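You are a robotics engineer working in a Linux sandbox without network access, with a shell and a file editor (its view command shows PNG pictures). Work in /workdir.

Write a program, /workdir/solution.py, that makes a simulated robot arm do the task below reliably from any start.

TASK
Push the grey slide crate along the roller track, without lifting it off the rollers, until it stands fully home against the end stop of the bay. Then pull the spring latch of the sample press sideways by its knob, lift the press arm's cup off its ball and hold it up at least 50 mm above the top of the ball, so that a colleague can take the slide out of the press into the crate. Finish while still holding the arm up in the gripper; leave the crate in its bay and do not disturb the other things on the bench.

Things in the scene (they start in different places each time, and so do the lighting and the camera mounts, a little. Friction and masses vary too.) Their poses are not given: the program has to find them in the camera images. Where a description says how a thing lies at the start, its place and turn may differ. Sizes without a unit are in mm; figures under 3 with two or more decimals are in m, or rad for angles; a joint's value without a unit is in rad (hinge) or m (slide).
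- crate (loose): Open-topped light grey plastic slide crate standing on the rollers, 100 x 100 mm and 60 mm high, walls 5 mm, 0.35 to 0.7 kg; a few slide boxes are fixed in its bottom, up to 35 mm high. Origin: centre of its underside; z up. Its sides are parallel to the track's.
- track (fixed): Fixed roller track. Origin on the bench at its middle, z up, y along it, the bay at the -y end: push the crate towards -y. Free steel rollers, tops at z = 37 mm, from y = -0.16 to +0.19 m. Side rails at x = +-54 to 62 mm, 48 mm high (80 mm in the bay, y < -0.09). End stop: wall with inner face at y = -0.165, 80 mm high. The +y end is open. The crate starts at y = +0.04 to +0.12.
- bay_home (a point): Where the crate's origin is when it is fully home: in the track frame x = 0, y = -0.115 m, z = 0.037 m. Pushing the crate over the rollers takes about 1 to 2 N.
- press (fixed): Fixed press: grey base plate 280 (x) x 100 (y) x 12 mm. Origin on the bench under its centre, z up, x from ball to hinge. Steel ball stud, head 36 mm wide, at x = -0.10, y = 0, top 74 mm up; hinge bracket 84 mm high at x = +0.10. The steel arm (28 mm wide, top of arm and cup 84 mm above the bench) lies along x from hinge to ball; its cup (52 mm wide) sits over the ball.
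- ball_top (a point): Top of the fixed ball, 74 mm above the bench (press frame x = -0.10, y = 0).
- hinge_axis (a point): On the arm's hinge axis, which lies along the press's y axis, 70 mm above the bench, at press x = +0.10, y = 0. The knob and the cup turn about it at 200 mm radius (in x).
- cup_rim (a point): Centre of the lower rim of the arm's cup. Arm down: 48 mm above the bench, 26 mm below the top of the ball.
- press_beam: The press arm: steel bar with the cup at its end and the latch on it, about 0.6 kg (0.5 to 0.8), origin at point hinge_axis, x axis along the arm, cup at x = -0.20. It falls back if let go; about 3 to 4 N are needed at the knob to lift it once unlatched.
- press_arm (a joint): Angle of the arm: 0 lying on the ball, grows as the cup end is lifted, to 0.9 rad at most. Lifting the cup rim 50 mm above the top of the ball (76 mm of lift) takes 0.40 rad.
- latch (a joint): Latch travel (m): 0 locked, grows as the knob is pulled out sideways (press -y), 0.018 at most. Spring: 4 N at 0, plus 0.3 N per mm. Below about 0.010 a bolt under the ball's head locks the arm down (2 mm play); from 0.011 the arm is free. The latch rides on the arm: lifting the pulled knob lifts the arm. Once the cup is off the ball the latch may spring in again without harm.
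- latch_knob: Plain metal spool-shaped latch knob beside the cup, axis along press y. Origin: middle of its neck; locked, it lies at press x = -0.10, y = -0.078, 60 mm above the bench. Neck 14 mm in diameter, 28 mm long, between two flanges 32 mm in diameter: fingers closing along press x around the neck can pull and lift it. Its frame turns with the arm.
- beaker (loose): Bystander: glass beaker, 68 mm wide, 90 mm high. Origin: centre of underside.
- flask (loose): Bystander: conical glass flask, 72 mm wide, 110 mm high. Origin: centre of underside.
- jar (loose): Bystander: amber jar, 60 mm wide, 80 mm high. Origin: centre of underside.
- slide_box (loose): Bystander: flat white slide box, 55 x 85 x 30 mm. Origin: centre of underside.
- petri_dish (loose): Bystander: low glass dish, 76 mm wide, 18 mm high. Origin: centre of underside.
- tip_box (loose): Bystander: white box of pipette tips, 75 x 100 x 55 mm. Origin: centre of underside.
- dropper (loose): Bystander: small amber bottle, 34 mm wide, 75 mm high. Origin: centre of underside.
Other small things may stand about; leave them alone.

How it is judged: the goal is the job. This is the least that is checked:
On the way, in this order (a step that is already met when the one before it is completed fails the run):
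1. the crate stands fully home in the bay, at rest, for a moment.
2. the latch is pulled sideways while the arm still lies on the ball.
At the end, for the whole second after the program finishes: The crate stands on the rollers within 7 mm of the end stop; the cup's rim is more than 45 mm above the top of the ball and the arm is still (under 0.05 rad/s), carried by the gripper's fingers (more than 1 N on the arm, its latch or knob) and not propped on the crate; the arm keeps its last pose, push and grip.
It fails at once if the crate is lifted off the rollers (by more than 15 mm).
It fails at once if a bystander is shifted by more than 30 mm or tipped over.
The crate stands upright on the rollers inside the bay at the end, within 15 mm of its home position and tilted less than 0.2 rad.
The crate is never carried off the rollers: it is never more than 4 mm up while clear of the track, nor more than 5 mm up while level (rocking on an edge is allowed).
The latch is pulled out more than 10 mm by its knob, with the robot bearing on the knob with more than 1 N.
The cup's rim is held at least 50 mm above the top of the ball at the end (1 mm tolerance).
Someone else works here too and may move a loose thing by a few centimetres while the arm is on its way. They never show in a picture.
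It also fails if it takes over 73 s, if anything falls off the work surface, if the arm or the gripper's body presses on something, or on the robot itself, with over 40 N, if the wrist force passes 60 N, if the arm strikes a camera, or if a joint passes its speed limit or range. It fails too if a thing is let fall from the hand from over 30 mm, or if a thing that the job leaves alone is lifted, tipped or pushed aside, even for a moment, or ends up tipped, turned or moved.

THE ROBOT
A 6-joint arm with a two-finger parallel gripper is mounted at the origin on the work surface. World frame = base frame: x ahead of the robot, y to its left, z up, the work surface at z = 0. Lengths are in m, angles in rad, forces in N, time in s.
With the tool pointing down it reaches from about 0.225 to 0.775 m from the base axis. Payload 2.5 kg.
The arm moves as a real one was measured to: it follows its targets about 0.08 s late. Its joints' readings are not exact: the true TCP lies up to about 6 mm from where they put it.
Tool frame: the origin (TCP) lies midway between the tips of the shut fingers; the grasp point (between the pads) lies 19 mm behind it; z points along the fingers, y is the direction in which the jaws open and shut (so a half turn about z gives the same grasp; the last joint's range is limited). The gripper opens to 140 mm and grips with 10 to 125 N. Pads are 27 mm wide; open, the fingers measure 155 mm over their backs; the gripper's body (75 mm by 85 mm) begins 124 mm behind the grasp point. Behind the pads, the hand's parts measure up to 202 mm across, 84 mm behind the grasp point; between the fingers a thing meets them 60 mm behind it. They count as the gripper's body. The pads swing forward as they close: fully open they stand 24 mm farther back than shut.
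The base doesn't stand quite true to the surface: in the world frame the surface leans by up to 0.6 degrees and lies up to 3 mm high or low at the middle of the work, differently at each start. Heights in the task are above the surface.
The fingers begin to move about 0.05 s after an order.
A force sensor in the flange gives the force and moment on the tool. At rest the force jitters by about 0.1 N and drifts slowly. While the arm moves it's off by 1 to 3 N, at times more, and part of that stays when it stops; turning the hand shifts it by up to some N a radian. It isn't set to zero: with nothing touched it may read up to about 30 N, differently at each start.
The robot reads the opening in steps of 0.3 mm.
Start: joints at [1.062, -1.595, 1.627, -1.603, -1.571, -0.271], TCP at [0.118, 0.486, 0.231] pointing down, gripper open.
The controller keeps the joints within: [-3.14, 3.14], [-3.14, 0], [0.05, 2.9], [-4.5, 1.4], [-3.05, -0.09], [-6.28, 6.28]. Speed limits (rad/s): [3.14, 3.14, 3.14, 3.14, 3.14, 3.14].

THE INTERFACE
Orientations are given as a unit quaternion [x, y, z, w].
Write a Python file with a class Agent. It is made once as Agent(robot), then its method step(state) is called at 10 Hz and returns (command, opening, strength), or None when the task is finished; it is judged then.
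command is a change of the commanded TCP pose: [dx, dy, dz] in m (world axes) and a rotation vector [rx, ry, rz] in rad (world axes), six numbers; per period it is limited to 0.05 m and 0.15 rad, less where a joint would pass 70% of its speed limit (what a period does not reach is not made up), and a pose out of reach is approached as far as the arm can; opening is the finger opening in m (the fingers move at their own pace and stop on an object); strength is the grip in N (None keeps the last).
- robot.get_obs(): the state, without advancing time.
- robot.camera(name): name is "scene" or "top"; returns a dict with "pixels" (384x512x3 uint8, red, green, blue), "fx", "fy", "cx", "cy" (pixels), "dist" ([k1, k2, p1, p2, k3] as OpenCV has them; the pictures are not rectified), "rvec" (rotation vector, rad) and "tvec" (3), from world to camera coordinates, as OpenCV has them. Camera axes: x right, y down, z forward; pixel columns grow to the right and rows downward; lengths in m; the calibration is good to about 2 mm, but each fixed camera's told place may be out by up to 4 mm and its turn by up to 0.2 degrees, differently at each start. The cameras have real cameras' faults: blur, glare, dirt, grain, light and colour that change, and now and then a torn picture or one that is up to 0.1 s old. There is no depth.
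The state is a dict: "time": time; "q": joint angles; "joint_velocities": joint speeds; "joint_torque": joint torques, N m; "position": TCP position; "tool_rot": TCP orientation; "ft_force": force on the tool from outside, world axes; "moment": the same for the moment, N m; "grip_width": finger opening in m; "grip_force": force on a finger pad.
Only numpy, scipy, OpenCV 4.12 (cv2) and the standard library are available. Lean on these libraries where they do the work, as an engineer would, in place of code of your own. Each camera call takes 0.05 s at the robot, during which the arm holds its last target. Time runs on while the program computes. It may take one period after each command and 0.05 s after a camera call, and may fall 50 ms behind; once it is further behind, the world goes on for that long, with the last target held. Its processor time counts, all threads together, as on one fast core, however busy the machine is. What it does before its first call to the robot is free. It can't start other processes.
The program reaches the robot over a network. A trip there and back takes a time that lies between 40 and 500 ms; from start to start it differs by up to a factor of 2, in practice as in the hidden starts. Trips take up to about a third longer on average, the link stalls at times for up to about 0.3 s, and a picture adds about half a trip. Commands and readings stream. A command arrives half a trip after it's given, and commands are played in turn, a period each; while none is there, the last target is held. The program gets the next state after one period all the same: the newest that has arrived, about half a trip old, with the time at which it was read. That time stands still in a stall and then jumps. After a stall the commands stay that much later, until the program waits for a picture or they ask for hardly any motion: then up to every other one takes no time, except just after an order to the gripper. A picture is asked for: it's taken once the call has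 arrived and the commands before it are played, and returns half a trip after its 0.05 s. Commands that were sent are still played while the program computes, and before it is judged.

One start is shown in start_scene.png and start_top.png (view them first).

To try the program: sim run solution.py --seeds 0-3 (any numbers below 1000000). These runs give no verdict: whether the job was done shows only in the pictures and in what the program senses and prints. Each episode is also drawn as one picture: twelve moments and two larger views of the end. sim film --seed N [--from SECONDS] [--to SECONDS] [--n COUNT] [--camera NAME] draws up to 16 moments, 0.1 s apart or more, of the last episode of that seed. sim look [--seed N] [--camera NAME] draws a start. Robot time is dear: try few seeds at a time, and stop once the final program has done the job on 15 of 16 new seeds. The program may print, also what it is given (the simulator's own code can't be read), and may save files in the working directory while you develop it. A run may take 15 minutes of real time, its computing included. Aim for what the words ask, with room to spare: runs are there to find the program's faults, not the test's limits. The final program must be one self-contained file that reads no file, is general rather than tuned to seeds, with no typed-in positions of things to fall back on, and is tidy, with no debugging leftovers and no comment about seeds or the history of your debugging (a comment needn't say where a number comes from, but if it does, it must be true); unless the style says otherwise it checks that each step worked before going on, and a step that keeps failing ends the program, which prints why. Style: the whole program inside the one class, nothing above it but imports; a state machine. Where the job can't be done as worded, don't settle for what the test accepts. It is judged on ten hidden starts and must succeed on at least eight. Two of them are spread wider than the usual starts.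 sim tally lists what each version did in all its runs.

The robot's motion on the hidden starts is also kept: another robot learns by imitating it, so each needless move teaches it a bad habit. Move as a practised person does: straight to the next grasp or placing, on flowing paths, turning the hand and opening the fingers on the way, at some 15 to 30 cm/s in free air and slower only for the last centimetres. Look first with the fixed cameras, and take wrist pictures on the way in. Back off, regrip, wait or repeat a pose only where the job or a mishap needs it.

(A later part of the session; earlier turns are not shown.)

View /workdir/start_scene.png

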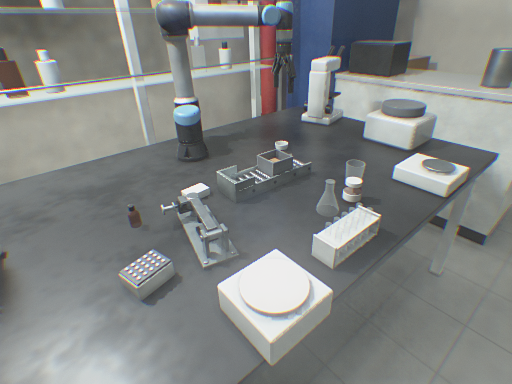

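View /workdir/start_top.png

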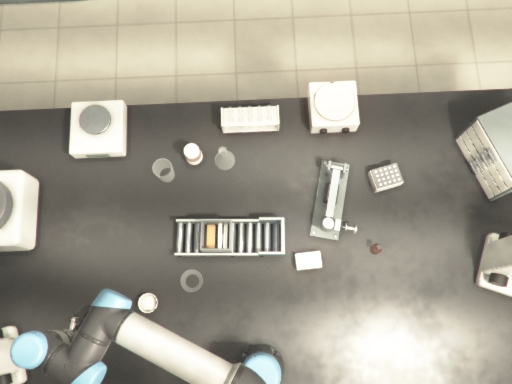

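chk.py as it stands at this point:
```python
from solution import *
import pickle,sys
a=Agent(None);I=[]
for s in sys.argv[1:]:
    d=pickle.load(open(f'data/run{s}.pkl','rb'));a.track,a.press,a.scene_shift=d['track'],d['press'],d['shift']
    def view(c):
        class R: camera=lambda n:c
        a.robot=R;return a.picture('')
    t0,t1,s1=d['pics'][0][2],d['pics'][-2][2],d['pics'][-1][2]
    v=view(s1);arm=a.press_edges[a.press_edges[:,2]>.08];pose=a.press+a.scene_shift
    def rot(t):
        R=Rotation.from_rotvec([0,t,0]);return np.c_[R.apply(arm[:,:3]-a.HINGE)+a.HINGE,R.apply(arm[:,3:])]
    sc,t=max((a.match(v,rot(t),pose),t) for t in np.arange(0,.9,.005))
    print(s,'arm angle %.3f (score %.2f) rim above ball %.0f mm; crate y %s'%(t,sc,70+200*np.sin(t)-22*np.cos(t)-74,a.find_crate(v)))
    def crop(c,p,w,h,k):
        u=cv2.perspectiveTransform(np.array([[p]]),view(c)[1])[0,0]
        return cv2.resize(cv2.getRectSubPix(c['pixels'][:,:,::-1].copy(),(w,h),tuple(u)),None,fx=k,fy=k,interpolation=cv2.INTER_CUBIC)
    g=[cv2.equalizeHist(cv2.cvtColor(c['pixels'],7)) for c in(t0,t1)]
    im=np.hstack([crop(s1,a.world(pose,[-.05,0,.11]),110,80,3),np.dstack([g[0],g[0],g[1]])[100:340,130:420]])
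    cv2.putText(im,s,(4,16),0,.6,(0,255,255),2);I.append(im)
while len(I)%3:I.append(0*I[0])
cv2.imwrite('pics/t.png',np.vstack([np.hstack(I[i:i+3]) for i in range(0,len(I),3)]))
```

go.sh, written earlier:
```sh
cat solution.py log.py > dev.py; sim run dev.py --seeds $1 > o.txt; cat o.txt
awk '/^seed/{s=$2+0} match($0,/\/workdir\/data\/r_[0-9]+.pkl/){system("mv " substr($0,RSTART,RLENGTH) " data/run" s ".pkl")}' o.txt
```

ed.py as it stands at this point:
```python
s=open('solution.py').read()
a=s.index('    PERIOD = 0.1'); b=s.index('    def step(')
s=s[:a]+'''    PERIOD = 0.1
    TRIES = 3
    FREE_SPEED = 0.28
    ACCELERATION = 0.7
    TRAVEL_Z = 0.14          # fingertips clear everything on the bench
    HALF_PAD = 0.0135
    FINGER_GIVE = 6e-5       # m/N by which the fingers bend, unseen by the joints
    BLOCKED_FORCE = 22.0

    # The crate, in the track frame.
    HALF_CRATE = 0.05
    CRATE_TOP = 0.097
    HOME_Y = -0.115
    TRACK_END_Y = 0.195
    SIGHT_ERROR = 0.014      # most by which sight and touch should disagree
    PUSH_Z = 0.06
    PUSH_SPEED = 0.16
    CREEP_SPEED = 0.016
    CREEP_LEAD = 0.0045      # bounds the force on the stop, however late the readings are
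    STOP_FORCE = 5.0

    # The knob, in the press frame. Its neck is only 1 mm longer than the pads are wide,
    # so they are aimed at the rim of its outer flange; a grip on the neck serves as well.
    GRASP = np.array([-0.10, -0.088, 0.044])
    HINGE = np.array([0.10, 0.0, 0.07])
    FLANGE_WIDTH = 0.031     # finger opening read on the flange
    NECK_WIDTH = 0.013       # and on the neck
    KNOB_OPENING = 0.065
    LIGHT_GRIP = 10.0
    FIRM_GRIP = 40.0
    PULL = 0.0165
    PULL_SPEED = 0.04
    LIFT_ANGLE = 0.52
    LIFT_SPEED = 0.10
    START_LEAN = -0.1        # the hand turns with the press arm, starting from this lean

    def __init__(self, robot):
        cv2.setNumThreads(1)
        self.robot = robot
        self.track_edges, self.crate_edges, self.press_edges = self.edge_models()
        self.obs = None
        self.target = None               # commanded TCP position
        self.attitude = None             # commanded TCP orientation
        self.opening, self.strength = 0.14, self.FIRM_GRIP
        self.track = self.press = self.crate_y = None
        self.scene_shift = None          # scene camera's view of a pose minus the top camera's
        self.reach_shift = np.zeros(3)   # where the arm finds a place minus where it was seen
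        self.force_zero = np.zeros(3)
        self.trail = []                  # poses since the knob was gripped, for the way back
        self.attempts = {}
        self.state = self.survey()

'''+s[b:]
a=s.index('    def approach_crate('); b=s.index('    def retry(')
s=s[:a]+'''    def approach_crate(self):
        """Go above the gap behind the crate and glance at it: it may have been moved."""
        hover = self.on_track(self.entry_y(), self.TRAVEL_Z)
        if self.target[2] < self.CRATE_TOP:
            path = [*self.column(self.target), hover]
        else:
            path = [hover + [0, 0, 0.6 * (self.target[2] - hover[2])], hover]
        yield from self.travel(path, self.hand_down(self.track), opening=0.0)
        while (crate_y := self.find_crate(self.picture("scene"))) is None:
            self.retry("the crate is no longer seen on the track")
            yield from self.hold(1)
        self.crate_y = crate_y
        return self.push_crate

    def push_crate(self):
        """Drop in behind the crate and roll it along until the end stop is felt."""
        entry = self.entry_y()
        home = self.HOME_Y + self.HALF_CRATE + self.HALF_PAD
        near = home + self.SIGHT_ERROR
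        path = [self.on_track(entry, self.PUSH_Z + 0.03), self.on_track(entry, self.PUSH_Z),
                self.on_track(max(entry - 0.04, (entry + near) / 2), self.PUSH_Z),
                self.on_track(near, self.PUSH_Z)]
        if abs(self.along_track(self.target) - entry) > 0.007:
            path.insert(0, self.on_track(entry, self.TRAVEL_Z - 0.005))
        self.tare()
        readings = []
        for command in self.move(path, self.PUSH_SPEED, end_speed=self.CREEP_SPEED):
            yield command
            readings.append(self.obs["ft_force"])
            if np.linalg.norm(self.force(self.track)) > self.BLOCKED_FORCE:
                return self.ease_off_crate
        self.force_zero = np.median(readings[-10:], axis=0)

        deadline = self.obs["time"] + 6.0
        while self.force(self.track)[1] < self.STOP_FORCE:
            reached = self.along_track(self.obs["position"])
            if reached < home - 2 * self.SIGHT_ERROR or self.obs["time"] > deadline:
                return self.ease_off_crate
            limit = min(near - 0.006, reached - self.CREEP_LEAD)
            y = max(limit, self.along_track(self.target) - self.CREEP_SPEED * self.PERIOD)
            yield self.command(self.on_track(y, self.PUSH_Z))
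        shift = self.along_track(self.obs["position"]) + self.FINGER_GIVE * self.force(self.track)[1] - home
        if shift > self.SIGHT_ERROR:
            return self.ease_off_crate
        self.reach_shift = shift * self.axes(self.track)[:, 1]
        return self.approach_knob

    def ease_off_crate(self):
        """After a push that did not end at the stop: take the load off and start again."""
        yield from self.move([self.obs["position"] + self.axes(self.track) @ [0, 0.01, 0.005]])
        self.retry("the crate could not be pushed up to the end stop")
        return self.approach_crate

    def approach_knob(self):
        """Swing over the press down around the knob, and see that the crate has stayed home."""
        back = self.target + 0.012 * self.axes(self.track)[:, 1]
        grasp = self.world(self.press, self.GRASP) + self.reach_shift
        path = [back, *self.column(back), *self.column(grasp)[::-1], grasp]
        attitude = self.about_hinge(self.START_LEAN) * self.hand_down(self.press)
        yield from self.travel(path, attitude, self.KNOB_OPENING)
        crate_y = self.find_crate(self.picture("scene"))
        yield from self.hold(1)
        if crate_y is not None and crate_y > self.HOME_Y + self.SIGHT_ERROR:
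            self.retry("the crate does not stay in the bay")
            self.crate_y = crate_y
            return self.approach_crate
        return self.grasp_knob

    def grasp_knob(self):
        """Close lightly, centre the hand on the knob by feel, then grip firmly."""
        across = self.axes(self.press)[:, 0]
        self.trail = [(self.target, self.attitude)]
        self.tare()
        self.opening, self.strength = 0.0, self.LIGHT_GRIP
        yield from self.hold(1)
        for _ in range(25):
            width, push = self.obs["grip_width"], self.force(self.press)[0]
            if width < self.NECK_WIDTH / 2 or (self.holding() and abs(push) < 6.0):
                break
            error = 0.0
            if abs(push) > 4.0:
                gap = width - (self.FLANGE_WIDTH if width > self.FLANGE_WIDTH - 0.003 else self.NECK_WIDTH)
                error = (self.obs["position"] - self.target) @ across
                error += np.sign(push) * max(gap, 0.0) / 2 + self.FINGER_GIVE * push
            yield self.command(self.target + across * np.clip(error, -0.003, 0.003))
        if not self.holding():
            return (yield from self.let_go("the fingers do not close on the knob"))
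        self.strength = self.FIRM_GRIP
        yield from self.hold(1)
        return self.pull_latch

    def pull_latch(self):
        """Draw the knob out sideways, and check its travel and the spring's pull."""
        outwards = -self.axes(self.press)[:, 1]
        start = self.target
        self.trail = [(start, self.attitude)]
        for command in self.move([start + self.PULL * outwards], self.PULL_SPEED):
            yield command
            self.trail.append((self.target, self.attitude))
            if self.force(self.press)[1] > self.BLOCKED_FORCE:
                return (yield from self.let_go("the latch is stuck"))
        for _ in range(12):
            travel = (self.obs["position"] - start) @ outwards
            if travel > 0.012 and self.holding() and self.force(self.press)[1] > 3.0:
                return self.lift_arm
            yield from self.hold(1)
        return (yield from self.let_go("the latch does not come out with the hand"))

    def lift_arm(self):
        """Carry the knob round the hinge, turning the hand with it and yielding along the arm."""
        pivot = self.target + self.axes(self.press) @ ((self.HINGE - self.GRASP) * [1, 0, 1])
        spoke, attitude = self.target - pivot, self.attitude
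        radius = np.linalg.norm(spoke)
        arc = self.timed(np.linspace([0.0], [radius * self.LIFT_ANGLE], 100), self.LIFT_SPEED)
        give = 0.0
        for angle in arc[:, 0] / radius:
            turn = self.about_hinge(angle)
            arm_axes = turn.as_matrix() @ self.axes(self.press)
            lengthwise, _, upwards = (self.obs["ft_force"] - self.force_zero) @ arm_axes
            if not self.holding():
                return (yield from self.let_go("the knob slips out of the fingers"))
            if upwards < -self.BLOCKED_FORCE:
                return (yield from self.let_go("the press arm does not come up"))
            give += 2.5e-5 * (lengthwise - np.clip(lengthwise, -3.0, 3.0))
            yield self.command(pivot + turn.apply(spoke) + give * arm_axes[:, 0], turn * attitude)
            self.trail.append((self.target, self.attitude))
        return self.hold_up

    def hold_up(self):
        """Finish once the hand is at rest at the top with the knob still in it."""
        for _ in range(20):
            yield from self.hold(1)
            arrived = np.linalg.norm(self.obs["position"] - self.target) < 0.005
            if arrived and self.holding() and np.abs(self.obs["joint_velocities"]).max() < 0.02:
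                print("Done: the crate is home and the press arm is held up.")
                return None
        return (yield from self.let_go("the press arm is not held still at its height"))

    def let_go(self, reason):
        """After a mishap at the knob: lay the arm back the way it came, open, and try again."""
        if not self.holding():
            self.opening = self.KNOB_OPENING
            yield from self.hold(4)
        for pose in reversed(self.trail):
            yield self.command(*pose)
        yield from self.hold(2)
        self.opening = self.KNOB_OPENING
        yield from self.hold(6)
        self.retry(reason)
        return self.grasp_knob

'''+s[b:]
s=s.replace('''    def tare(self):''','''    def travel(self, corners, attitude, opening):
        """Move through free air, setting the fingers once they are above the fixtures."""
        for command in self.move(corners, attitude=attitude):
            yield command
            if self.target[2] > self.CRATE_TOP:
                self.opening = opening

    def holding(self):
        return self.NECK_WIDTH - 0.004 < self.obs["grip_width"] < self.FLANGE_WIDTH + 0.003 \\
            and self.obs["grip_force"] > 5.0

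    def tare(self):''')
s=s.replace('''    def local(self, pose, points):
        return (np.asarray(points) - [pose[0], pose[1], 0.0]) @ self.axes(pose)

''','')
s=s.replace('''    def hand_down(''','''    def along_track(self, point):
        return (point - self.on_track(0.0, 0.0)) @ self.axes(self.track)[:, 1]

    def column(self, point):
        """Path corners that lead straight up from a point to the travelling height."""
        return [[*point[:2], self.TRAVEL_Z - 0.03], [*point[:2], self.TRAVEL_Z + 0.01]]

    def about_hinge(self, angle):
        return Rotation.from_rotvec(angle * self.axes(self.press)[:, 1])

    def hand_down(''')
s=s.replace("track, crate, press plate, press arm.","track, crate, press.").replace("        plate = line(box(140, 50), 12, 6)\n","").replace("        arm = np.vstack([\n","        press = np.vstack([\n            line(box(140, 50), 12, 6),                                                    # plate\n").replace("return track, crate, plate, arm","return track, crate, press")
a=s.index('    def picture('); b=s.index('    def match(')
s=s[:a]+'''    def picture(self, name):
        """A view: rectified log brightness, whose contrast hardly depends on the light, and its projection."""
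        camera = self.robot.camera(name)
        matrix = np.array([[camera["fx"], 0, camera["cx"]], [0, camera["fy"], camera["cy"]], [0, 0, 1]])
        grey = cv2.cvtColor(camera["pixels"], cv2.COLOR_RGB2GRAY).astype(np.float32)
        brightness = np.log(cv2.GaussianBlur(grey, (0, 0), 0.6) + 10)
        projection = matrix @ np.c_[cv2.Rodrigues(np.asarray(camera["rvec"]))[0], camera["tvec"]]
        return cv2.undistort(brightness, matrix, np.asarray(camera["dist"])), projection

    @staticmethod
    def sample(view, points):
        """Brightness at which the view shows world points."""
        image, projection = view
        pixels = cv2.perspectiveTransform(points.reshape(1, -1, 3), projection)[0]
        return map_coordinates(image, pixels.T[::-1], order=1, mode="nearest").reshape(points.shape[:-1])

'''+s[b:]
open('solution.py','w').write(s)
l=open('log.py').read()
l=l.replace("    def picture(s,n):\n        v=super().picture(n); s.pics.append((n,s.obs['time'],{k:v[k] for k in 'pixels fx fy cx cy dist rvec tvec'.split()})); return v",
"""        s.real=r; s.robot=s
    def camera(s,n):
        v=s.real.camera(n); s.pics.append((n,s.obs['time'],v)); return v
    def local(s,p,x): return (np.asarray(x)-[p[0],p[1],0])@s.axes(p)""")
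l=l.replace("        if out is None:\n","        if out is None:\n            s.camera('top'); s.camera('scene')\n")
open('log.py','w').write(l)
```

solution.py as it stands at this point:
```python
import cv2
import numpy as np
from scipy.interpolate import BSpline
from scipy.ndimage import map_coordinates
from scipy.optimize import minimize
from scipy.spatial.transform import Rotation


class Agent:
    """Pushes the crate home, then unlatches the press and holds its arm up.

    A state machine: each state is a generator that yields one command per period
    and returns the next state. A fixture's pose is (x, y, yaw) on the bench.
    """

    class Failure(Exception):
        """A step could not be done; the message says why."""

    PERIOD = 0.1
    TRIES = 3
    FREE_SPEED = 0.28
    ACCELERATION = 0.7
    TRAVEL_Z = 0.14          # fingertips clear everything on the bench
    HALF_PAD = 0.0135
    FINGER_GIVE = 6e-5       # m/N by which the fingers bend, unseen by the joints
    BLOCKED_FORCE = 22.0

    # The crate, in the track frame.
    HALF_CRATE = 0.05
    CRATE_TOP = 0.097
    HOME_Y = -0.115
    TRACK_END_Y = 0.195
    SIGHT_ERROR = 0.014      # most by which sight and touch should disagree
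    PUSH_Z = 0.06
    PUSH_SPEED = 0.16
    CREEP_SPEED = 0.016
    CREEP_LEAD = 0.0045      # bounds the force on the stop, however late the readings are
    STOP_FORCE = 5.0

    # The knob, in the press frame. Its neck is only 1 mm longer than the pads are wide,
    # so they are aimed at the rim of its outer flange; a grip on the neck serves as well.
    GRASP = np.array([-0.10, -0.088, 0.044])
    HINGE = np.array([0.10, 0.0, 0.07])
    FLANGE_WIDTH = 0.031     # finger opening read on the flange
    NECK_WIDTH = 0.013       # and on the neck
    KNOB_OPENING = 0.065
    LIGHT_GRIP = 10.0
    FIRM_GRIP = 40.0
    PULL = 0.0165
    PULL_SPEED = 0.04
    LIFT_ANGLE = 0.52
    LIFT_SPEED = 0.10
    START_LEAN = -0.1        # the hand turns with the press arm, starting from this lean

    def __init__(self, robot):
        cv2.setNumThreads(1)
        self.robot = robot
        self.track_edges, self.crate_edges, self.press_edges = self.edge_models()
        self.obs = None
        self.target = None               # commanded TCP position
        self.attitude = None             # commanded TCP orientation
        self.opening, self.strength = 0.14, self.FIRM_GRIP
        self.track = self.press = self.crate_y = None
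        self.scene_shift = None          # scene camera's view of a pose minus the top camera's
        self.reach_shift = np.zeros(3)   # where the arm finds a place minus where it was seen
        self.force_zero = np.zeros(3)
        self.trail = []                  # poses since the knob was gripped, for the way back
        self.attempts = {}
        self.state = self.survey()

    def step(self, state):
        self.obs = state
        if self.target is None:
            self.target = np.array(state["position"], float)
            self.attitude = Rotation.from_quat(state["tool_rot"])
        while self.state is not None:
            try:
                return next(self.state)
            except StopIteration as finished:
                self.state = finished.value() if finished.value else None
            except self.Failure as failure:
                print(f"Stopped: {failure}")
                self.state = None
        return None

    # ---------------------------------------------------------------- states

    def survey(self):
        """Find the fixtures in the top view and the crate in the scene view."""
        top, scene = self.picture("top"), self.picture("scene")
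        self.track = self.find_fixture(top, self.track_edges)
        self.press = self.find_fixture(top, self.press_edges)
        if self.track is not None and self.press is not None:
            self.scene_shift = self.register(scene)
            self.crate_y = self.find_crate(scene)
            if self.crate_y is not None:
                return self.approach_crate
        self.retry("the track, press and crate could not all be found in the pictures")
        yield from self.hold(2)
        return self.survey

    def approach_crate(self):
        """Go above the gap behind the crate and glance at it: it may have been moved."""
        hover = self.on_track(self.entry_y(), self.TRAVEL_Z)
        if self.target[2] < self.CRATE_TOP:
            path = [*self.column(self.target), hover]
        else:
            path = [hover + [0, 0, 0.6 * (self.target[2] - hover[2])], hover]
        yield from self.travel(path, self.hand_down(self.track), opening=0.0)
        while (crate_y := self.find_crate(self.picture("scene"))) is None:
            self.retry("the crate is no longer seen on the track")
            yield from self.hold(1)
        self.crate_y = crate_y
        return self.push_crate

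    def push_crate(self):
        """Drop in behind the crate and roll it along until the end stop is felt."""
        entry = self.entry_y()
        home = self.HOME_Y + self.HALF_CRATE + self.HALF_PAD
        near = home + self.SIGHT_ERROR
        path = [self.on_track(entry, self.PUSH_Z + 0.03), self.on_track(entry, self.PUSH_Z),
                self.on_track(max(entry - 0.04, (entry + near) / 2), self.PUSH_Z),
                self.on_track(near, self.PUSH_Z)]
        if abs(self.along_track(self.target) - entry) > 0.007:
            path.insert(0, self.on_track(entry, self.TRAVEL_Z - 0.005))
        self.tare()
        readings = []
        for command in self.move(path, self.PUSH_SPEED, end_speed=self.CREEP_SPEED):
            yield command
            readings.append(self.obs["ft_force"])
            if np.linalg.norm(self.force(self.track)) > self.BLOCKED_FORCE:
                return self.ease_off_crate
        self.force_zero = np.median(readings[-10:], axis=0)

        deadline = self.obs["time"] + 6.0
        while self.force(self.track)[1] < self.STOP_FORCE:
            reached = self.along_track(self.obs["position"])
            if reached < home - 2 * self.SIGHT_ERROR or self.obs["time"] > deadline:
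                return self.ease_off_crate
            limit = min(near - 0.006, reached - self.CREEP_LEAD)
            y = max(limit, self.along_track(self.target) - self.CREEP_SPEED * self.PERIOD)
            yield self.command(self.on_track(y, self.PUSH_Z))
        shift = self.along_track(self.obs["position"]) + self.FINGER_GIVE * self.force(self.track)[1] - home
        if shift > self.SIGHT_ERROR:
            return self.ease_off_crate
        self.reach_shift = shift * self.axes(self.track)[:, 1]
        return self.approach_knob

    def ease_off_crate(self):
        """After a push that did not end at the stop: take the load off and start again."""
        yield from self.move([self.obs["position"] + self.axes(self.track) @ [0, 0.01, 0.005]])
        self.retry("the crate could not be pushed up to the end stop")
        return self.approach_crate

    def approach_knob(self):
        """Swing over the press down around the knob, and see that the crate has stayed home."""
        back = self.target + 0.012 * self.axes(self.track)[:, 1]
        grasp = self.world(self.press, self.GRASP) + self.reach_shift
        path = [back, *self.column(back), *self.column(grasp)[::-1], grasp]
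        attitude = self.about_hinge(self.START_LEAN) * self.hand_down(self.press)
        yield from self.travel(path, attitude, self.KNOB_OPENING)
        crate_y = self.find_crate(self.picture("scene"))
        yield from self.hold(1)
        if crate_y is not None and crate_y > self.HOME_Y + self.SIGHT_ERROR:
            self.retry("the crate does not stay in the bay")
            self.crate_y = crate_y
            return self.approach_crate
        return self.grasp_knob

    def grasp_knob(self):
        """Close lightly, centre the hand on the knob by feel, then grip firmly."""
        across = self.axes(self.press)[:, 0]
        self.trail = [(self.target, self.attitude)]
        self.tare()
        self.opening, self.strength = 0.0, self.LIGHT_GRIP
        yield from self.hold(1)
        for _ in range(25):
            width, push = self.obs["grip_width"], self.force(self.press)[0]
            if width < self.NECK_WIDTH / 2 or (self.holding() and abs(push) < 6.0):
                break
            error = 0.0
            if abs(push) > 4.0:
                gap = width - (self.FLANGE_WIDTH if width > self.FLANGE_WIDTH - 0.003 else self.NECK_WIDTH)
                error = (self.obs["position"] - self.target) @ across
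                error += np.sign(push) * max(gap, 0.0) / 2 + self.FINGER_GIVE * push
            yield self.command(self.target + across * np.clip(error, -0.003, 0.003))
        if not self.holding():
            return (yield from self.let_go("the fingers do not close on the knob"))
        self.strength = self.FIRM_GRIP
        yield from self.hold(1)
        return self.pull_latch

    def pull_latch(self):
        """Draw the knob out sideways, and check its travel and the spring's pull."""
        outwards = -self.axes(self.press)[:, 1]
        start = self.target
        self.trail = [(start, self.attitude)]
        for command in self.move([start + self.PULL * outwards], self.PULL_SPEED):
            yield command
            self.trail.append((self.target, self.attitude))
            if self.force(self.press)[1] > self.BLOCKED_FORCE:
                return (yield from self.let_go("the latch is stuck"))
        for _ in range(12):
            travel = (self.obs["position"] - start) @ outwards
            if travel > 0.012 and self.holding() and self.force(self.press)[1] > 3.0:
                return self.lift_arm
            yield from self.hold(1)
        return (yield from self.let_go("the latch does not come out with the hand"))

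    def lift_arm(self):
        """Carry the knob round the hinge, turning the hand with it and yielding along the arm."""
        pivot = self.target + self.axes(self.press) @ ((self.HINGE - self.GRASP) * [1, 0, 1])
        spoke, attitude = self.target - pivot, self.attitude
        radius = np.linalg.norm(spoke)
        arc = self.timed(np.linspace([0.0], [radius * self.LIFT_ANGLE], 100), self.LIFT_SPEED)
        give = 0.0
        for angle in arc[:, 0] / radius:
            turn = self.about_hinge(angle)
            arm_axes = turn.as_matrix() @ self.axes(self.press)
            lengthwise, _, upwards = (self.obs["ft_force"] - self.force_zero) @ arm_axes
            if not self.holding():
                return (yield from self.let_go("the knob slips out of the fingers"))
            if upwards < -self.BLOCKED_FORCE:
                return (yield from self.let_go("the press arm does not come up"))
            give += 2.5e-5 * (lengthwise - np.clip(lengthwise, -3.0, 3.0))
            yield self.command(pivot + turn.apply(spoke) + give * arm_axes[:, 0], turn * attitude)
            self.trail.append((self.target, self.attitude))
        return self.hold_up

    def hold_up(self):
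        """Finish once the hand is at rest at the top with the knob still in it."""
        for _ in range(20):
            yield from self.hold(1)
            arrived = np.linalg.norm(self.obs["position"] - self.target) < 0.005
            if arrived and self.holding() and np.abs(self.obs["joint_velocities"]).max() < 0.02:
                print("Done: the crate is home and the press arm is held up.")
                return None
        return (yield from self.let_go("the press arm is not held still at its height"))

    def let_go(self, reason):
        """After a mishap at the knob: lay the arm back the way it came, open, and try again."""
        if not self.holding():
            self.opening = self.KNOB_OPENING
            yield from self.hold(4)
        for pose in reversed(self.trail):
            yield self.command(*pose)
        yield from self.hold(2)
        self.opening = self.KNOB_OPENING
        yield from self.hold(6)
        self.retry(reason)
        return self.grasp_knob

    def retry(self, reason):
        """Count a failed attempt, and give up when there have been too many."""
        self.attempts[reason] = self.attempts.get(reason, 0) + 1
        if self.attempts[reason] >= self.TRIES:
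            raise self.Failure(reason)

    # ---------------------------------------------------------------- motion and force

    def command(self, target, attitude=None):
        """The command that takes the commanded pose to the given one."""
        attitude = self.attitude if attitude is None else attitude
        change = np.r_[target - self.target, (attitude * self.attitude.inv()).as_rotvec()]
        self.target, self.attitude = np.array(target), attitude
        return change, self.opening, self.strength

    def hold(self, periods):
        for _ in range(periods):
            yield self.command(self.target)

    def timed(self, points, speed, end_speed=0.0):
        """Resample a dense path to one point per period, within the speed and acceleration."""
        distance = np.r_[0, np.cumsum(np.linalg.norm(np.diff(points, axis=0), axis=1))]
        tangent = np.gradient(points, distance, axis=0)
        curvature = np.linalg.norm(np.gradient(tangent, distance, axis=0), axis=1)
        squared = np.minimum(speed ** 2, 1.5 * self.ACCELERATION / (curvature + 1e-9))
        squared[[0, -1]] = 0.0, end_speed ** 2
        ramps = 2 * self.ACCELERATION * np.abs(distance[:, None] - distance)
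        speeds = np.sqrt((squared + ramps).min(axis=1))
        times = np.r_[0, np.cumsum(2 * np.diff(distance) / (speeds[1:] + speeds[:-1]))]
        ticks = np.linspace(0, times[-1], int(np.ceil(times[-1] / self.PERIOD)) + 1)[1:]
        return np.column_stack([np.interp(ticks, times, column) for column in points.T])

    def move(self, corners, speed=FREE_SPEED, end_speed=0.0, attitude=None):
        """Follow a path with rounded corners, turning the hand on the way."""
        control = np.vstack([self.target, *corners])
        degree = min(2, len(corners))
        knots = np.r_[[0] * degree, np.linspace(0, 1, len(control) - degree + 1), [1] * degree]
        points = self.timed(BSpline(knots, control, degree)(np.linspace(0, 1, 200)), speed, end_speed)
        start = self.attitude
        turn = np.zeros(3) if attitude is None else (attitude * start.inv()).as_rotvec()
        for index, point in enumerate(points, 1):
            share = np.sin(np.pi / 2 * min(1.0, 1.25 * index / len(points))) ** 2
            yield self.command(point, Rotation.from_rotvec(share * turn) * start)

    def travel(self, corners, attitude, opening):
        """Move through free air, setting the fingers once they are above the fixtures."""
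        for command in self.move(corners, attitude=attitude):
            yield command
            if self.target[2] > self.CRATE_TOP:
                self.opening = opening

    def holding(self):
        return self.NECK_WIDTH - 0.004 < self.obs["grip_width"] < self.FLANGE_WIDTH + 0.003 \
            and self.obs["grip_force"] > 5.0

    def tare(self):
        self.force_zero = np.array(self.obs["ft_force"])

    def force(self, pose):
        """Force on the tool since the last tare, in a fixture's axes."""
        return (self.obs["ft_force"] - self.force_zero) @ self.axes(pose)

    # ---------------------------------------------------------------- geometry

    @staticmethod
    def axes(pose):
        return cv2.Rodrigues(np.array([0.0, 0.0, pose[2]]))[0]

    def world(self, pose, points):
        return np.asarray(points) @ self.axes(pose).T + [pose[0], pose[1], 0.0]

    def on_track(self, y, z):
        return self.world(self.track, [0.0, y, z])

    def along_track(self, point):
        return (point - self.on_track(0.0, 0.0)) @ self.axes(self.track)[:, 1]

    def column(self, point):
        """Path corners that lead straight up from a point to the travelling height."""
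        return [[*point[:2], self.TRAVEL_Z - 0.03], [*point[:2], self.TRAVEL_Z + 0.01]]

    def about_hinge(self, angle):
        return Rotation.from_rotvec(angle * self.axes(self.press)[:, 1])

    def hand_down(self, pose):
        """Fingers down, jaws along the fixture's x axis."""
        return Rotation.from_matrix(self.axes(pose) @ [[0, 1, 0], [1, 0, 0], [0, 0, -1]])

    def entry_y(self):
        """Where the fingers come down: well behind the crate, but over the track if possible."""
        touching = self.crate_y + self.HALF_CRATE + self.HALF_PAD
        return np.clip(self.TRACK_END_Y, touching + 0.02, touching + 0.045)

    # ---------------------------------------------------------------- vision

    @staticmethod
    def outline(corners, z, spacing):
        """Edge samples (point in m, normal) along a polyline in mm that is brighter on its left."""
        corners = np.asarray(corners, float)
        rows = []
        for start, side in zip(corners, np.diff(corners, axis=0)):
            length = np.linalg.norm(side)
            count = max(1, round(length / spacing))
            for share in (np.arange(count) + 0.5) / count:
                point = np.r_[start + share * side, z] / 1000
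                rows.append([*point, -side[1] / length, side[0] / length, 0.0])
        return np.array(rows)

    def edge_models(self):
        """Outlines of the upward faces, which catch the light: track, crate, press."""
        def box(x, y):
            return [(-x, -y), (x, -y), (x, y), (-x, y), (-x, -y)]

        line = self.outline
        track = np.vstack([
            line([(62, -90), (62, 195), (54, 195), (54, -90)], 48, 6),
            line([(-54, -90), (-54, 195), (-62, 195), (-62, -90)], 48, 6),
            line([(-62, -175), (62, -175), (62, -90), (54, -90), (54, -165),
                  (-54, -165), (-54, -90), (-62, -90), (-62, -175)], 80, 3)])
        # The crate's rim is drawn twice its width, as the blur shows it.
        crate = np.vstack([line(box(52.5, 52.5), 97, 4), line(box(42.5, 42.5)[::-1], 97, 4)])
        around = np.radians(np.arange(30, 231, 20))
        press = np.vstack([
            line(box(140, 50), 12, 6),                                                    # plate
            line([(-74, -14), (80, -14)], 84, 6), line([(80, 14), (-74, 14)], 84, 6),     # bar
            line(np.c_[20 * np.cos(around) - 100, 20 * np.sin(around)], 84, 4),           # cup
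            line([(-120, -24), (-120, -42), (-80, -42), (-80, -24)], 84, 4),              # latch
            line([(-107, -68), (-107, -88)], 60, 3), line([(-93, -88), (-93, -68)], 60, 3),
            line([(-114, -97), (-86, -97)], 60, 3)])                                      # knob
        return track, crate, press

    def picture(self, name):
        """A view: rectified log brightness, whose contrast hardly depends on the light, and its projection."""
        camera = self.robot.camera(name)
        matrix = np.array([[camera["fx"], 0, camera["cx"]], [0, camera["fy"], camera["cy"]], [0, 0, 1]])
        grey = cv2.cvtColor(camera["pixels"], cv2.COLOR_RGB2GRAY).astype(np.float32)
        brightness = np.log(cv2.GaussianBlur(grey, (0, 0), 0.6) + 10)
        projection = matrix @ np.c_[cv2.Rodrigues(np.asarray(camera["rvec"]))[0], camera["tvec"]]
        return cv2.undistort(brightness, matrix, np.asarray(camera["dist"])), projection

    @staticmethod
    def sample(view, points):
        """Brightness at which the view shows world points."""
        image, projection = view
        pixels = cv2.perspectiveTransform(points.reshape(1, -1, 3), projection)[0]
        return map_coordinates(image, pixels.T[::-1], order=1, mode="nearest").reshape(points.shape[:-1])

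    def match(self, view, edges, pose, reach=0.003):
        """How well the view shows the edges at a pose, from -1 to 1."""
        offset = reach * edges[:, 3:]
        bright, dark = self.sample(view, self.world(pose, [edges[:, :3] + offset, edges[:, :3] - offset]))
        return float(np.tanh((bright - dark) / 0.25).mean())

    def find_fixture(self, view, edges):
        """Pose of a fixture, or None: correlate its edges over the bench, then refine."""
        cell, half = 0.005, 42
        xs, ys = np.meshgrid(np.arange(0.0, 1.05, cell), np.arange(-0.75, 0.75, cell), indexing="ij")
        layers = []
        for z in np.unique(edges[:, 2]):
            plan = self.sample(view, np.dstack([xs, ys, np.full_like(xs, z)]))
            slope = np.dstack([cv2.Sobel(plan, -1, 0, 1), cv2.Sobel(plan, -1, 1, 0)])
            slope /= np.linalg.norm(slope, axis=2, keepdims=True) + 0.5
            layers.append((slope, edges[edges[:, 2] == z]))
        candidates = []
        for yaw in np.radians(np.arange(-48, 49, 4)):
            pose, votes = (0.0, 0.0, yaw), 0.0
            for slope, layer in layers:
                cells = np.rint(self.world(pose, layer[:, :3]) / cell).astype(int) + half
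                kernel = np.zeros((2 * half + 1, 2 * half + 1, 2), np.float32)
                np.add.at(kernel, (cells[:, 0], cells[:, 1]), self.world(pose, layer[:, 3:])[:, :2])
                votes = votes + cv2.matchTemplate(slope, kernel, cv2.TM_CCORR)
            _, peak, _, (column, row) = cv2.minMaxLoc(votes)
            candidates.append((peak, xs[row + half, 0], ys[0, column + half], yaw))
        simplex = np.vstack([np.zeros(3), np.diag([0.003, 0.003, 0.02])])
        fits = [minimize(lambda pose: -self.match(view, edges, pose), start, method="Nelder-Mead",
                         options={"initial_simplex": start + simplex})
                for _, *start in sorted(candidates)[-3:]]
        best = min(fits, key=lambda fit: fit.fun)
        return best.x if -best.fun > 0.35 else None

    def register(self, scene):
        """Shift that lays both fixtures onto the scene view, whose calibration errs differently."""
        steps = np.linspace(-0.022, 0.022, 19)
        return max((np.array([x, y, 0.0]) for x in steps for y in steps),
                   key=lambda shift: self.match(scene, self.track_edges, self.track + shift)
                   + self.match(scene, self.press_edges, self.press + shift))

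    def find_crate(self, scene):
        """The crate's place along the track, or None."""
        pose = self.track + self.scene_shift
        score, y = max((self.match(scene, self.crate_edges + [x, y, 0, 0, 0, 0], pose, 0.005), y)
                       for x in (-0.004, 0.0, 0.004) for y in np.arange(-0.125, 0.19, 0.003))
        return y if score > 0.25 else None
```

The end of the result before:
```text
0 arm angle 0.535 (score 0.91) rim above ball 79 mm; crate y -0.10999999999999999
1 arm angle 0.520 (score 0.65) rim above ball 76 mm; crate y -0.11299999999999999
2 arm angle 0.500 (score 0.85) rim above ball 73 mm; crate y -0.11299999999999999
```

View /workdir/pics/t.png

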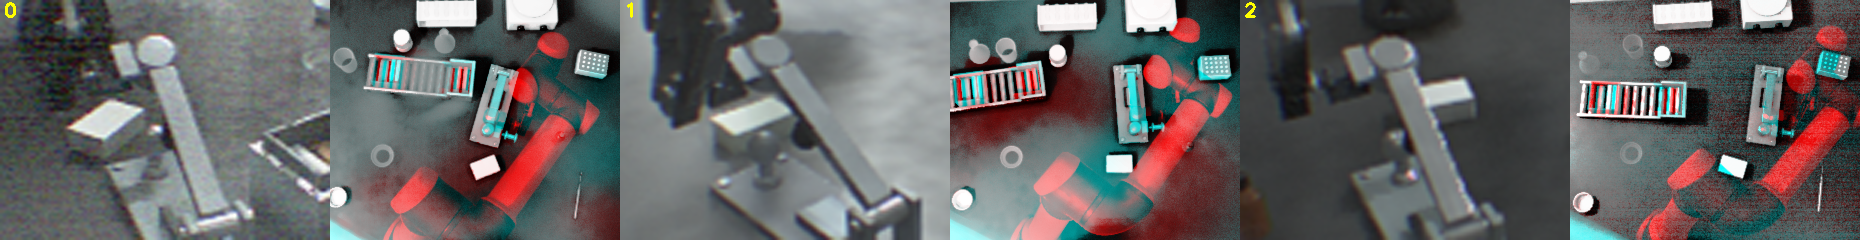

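```bash
cd /workdir; cat > ed.py <<'E'
s=open('solution.py').read()
def R(a,b):
    global s
    assert s.count(a)==1,a
    s=s.replace(a,b)
R('''        top, scene = self.picture("top"), self.picture("scene")
        self.track = self.find_fixture(top, self.track_edges)
        self.press = self.find_fixture(top, self.press_edges)
''','''        top, scene, second_top = map(self.picture, ("top", "scene", "top"))
        self.track = self.find_fixture(top, second_top, self.track_edges)
        self.press = self.find_fixture(top, second_top, self.press_edges)
''')
R('''    def find_fixture(self, view, edges):
        """Pose of a fixture, or None: correlate its edges over the bench, then refine."""
''','''    def find_fixture(self, view, second_view, edges):
        """Pose of a fixture, or None: correlate its edges over the bench, then refine.

        The second view must bear the pose out, since a picture may be torn.
        """
''')
R("        return best.x if -best.fun > 0.35 else None","        confirmed = self.match(second_view, edges, best.x) > max(0.3, -0.8 * best.fun)\n        return best.x if confirmed else None")
R('''        yield from self.travel(path, self.hand_down(self.track), opening=0.0)
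        while (crate_y := self.find_crate(self.picture("scene"))) is None:''','''        # Leaning the hand back extends the reach to a distant track.
        lean = np.clip(4.0 * (np.hypot(*hover[:2]) - self.UPRIGHT_REACH), 0.0, 0.3)
        attitude = self.about_y(self.track, -lean) * self.hand_down(self.track)
        yield from self.travel(path, attitude, opening=0.0)
        while (crate_y := self.glance_at_crate(self.crate_y)) is None:''')
R("    HALF_PAD =","    UPRIGHT_REACH = 0.775\n    HALF_PAD =")
R('''    def about_hinge(self, angle):
        return Rotation.from_rotvec(angle * self.axes(self.press)[:, 1])''','''    def about_y(self, pose, angle):
        return Rotation.from_rotvec(angle * self.axes(pose)[:, 1])''')
s=s.replace("self.about_hinge(","self.about_y(self.press, ")
R('''        crate_y = self.find_crate(self.picture("scene"))
        yield''','''        crate_y = self.glance_at_crate(self.HOME_Y)
        yield''')
R("        if shift > self.SIGHT_ERROR:","        if shift > 1.5 * self.SIGHT_ERROR:")
R('''            width, push = self.obs["grip_width"], self.force(self.press)[0]
''','''            width = self.obs["grip_width"]
            push, _, upwards = self.force(self.press)
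''')
R('''            yield self.command(self.target + across * np.clip(error, -0.003, 0.003))
''','''            rise = 3e-5 * max(upwards, 0.0)      # the pads swing downwards as they close
            yield self.command(self.target + across * np.clip(error, -0.003, 0.003) + [0, 0, rise])
''')
R('''        return self.NECK_WIDTH - 0.004 < self.obs["grip_width"] < self.FLANGE_WIDTH + 0.003 \\
            and self.obs["grip_force"] > 5.0''','''        """Whether the fingers squeeze something as thick as the knob."""
        fits = self.NECK_WIDTH - 0.005 < self.obs["grip_width"] < self.FLANGE_WIDTH + 0.003
        return fits and self.obs["grip_force"] > 5.0''')
s+='''
    def glance_at_crate(self, expected):
        """The crate's present place, or None. An unexpected place must be seen twice running."""
        for _ in range(self.TRIES):
            seen = self.find_crate(self.picture("scene"))
            if seen is None or abs(seen - expected) < 0.01:
                return seen
            expected = seen
        return None
'''
open('solution.py','w').write(s)
E
python3 ed.py; cat solution.py log.py - > fault.py <<'E'

_L=Agent
class Agent(_L):
    UPRIGHT_REACH=0.5
    f1=f2=True
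    def glance_at_crate(s,e):
        y=super().glance_at_crate(e)
        if e==s.HOME_Y and s.f1: s.f1=False; return -0.08
        return y
    def hold_up(s):
        if s.f2:
            s.f2=False
            return (yield from s.let_go('injected'))
        return (yield from super().hold_up())
E
sim run fault.py --seeds 3; sh go.sh 4-7; python3 chk.py 4 5 6 7
```

```text
seed 3: ran (25.52 s, 0.44 s of it while the program computed)
  peaks (forces smoothed over 0.04 s; joint_speed as a share of its limit): {'wrist_N': 18.44, 'joint_speed': 0.26}
  printed:
      crate 0.073
    0.00 approach_crate
      crate 0.073
    2.78 push_crate
    5.90 approach_knob
      crate -0.113
      RETRY the crate does not stay in the bay
    8.92 approach_crate
      crate -0.113
      crate -0.113
    11.42 push_crate
    13.69 approach_knob
      crate -0.113
    16.64 grasp_knob
    17.25 pull_latch
    17.74 lift_arm
    18.95 hold_up
      RETRY injected
    21.55 grasp_knob
    21.94 pull_latch
    22.45 lift_arm
    23.64 hold_up
    Done: the crate is home and the press arm is held up.
    23.94 end
    shift [-0.1  3.3  0. ] /workdir/data/r_19546969.pkl
seed 3 drawn, picture: /workdir/pics/film_19_3.png
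1 run
seed 4: ran (5.55 s, 0.47 s of it while the program computed)
  peaks (forces smoothed over 0.04 s; joint_speed as a share of its limit): {'wrist_N': 1.28, 'joint_speed': 0.17}
  printed:
      crate 0.076
    0.00 approach_crate
      crate None
      RETRY the crate is no longer seen on the track
      crate None
      RETRY the crate is no longer seen on the track
      crate None
      RETRY the crate is no longer seen on the track
    Stopped: the crate is no longer seen on the track
    3.55 end
    shift [0. 0. 0.] /workdir/data/r_6527799.pkl
seed 5: ran (13.61 s, 0.47 s of it while the program computed)
  peaks (forces smoothed over 0.04 s; joint_speed as a share of its limit): {'wrist_N': 21.97, 'joint_speed': 0.27}
  printed:
      crate 0.082
    0.00 approach_crate
      crate 0.079
    2.56 push_crate
    6.00 approach_knob
      crate -0.107
    9.19 grasp_knob
    9.89 pull_latch
    10.49 lift_arm
    11.69 hold_up
    Done: the crate is home and the press arm is held up.
    11.99 end
    shift [0.1 1.3 0. ] /workdir/data/r_81624149.pkl
seed 6: ran (14.09 s, 0.47 s of it while the program computed)
  peaks (forces smoothed over 0.04 s; joint_speed as a share of its limit): {'wrist_N': 26.6, 'joint_speed': 0.24}
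  printed:
      crate 0.091
    0.00 approach_crate
      crate 0.091
    2.99 push_crate
    6.61 approach_knob
      crate -0.113
    9.59 grasp_knob
    10.29 pull_latch
    10.89 lift_arm
    12.09 hold_up
    Done: the crate is home and the press arm is held up.
    12.38 end
    shift [0.1 2.5 0. ] /workdir/data/r_37887716.pkl
seed 7: ran (14.8 s, 0.47 s of it while the program computed)
  peaks (forces smoothed over 0.04 s; joint_speed as a share of its limit): {'wrist_N': 18.75, 'joint_speed': 0.26}
  printed:
      crate 0.121
    0.00 approach_crate
      crate 0.121
    3.25 push_crate
    6.73 approach_knob
      crate -0.107
    10.28 grasp_knob
    10.88 pull_latch
    11.68 lift_arm
    12.88 hold_up
    Done: the crate is home and the press arm is held up.
    13.18 end
    shift [0.1 1.7 0. ] /workdir/data/r_25377381.pkl
seed 4 drawn, picture: /workdir/pics/film_23_4.png
seed 5 drawn, picture: /workdir/pics/film_23_5.png
seed 6 drawn, picture: /workdir/pics/film_23_6.png
seed 7 drawn, picture: /workdir/pics/film_23_7.png
4 run
4 arm angle 0.000 (score 0.92) rim above ball -26 mm; crate y 0.07300000000000018
5 arm angle 0.545 (score 0.86) rim above ball 81 mm; crate y -0.10699999999999998
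6 arm angle 0.515 (score 0.64) rim above ball 75 mm; crate y -0.11299999999999999
7 arm angle 0.510 (score 0.87) rim above ball 74 mm; crate y -0.10699999999999998
```

```bash
cd /workdir; cat > v5.py <<'E'
from solution import *
import pickle,sys
a=Agent(None);I=[];J=[]
for s in (0,1,2,4,5,6,7):
    d=pickle.load(open(f'data/run{s}.pkl','rb'));a.track,a.press,a.scene_shift=d['track'],d['press'],d['shift']
    def view(c):
        class R: camera=lambda n:c
        a.robot=R;return a.picture('')
    print(s,d['shift'])
    for n,t,c in d['pics']:
        v=view(c)
        if n=='scene':
            print('  ',np.round(max((a.match(v,a.crate_edges+[x,y,0,0,0,0],a.track+a.scene_shift,.005),x,y) for x in(-.004,0,.004) for y in np.arange(-.125,.19,.003)),3),np.round(max((a.match(v,a.crate_edges+[x,y,0,0,0,0],a.track+a.scene_shift,.005),x,y) for x in np.arange(-.012,.0121,.002) for y in np.arange(-.125,.19,.002)),3))
            if s==4:
                u=cv2.perspectiveTransform(np.array([[a.on_track(.05,.08)]]),v[1])[0,0]
                I.append(cv2.resize(cv2.getRectSubPix(c['pixels'][:,:,::-1].copy(),(75,75),tuple(u)),None,fx=4,fy=4,interpolation=cv2.INTER_CUBIC))
    if s!=4:
        c=d['pics'][-2][2];X,Y=np.meshgrid(np.arange(300)*-.0005+.075,np.arange(300)*-.0005-.04,indexing='ij')
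        uv=cv2.perspectiveTransform(a.world(a.track,np.dstack([X,Y,0*X+.097])),view(c)[1]).astype('f4')
        im=cv2.remap(c['pixels'][:,:,::-1].copy(),uv,None,cv2.INTER_CUBIC)
        for x in(50,250): im[::8,x]=(0,0,255);im[1::8,x]=(0,0,255)
        J.append(im)
I+= [0*I[0]]*(6-len(I))
cv2.imwrite('pics/t.png',np.vstack([np.hstack(I),np.hstack(J)]))
E
python3 v5.py
```

View /workdir/pics/t.png

```text
0 [-0.01466667  0.00488889  0.        ]
   [ 0.638 -0.004  0.124] [ 0.668 -0.006  0.123]
   [ 0.564 -0.004  0.124] [ 0.607 -0.006  0.123]
   [ 0.731 -0.004 -0.11 ] [ 0.736 -0.004 -0.109]
   [ 0.704 -0.004 -0.11 ] [ 0.71  -0.004 -0.109]
1 [ 0.00733333 -0.01222222  0.        ]
   [ 0.613 -0.004  0.073] [ 0.639 -0.002  0.075]
   [ 0.668 -0.004  0.076] [ 0.696 -0.002  0.075]
   [ 0.725 -0.004 -0.113] [ 0.725 -0.004 -0.113]
   [ 0.735 -0.004 -0.113] [ 0.735 -0.004 -0.113]
2 [-0.00733333  0.          0.        ]
   [ 0.682 -0.004  0.103] [ 0.709 -0.006  0.105]
   [ 0.471 -0.004  0.106] [ 0.495 -0.006  0.105]
   [ 0.769 -0.004 -0.113] [ 0.769 -0.004 -0.113]
   [ 0.78  -0.004 -0.113] [ 0.78  -0.004 -0.113]
4 [-0.00488889  0.00488889  0.        ]
   [ 0.355 -0.004  0.076] [ 0.398 -0.006  0.075]
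   [ 0.244 -0.004  0.073] [ 0.263 -0.006  0.073]
   [ 0.249 -0.004  0.073] [ 0.268 -0.006  0.073]
   [ 0.249 -0.004  0.073] [ 0.267 -0.006  0.073]
   [ 0.25  -0.004  0.073] [ 0.268 -0.006  0.073]
5 [-0.00244444 -0.00488889  0.        ]
   [ 0.502 -0.004  0.082] [ 0.55  -0.006  0.081]
   [ 0.38  -0.004  0.079] [ 0.413 -0.006  0.081]
   [ 0.615 -0.004 -0.107] [ 0.619 -0.004 -0.109]
   [ 0.622 -0.004 -0.107] [ 0.623 -0.006 -0.107]
6 [-0.00244444  0.00488889  0.        ]
   [0.595 0.    0.091] [0.602 0.    0.093]
   [0.453 0.    0.091] [0.453 0.    0.091]
   [ 0.621  0.    -0.113] [ 0.621  0.    -0.113]
   [ 0.683  0.    -0.113] [ 0.683  0.    -0.113]
7 [-0.00244444  0.00244444  0.        ]
   [ 0.518 -0.004  0.121] [ 0.521 -0.006  0.123]
   [ 0.491 -0.004  0.121] [ 0.492 -0.004  0.123]
   [ 0.637 -0.004 -0.107] [ 0.638 -0.004 -0.109]
   [ 0.636 -0.004 -0.107] [ 0.636 -0.004 -0.107]
```

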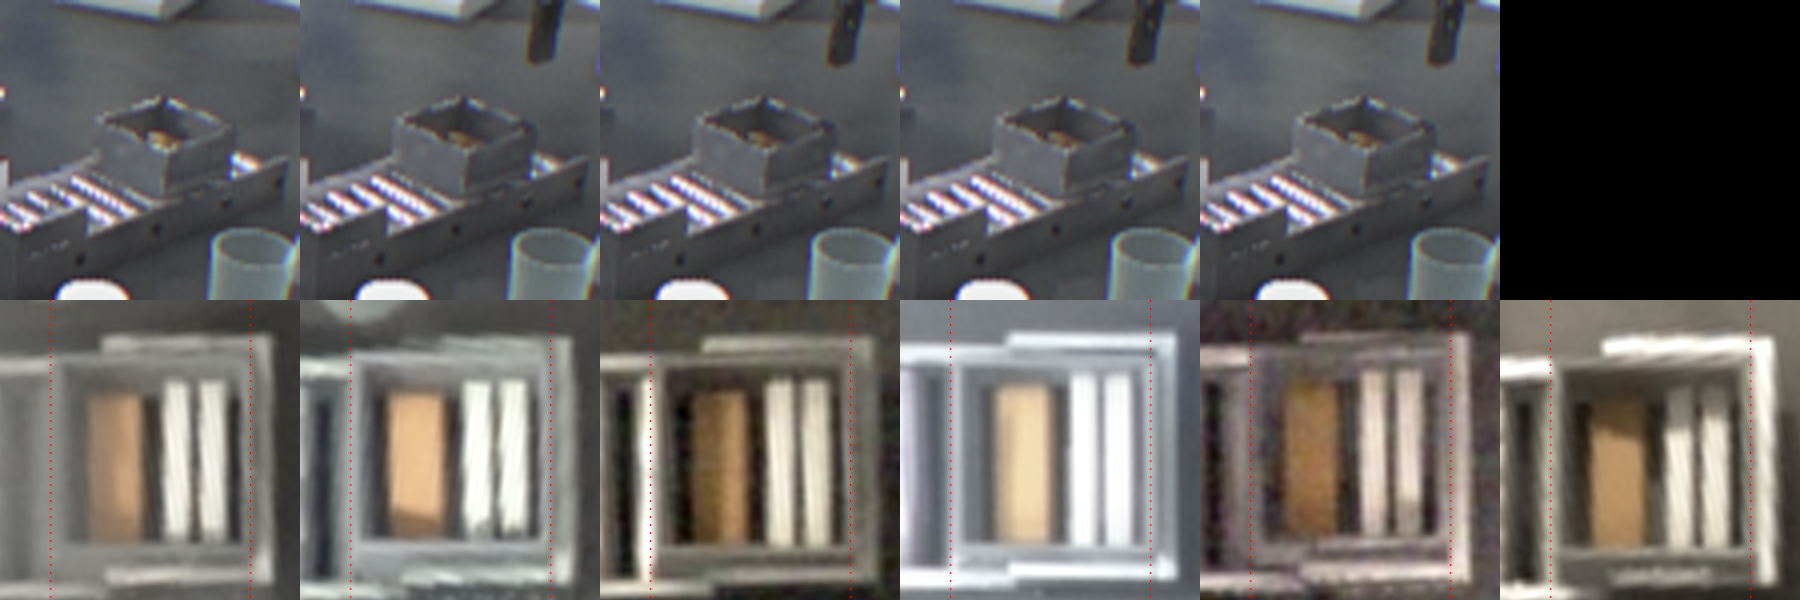

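```bash
cd /workdir; cat > v6.py <<'E'
from solution import *
import pickle
np.set_printoptions(precision=2,suppress=True,linewidth=220)
a=Agent(None);D=[]
def view(c):
    class R: camera=lambda n:c
    a.robot=R;return a.picture('')
for i in range(14):
    d=pickle.load(open(f'data/s{i}.pkl','rb'))
    class R: camera=lambda n:d[n][0]
    a.robot=R;list(a.survey());D.append((a.picture('scene'),a.track+a.scene_shift,a.crate_y))
for s in (0,1,2,4,5,6,7):
    d=pickle.load(open(f'data/run{s}.pkl','rb'));S=[c for n,t,c in d['pics'] if n=='scene']
    D.append((view(S[1]),d['track']+d['shift'],D[s][2]))
    if s!=4:D.append((view(S[2]),d['track']+d['shift'],-.115))
E=a.crate_edges;outer=np.abs(E[:,:2]).max(1)>.05;ys=np.arange(-.125,.19,.003);xs=(-.009,-.006,-.003,0,.003)
C=[]
for v,p,_ in D:
    P=E[None,None,:,:3]+np.array([[[x,y,0] for y in ys] for x in xs])[:,:,None]
    C.append(a.sample(v,a.world(p,P+.005*E[:,3:]))-a.sample(v,a.world(p,P-.005*E[:,3:])))
for sc in(.25,.12,.06,.03):
    o=[]
    for c,(_,_,t) in zip(C,D):
        S=np.tanh(c/sc).mean(2).max(0);y=ys[S.argmax()];o.append((abs(y-t)*1e3,S.max(),S[abs(ys-y)>.014].max()))
    o=np.array(o);print(sc,'err',o[:,0].max(),'best',np.sort(o[:,1])[:5],'second',np.sort(o[:,2])[-3:],'ratio',np.sort(o[:,1]/o[:,2])[:5])
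E
python3 v6.py
```

```text
0.25 err 8.000000000000021 best [0.26 0.34 0.39 0.41 0.45] second [0.35 0.36 0.38] ratio [1.62 1.73 1.83 1.83 1.9 ]
0.12 err 8.000000000000021 best [0.37 0.47 0.54 0.54 0.56] second [0.41 0.45 0.47] ratio [1.69 1.74 1.79 1.83 1.85]
0.06 err 8.000000000000021 best [0.44 0.55 0.58 0.61 0.62] second [0.46 0.51 0.52] ratio [1.64 1.66 1.71 1.8  1.84]
0.03 err 8.000000000000021 best [0.49 0.59 0.61 0.63 0.66] second [0.49 0.53 0.56] ratio [1.61 1.65 1.7  1.79 1.79]
```

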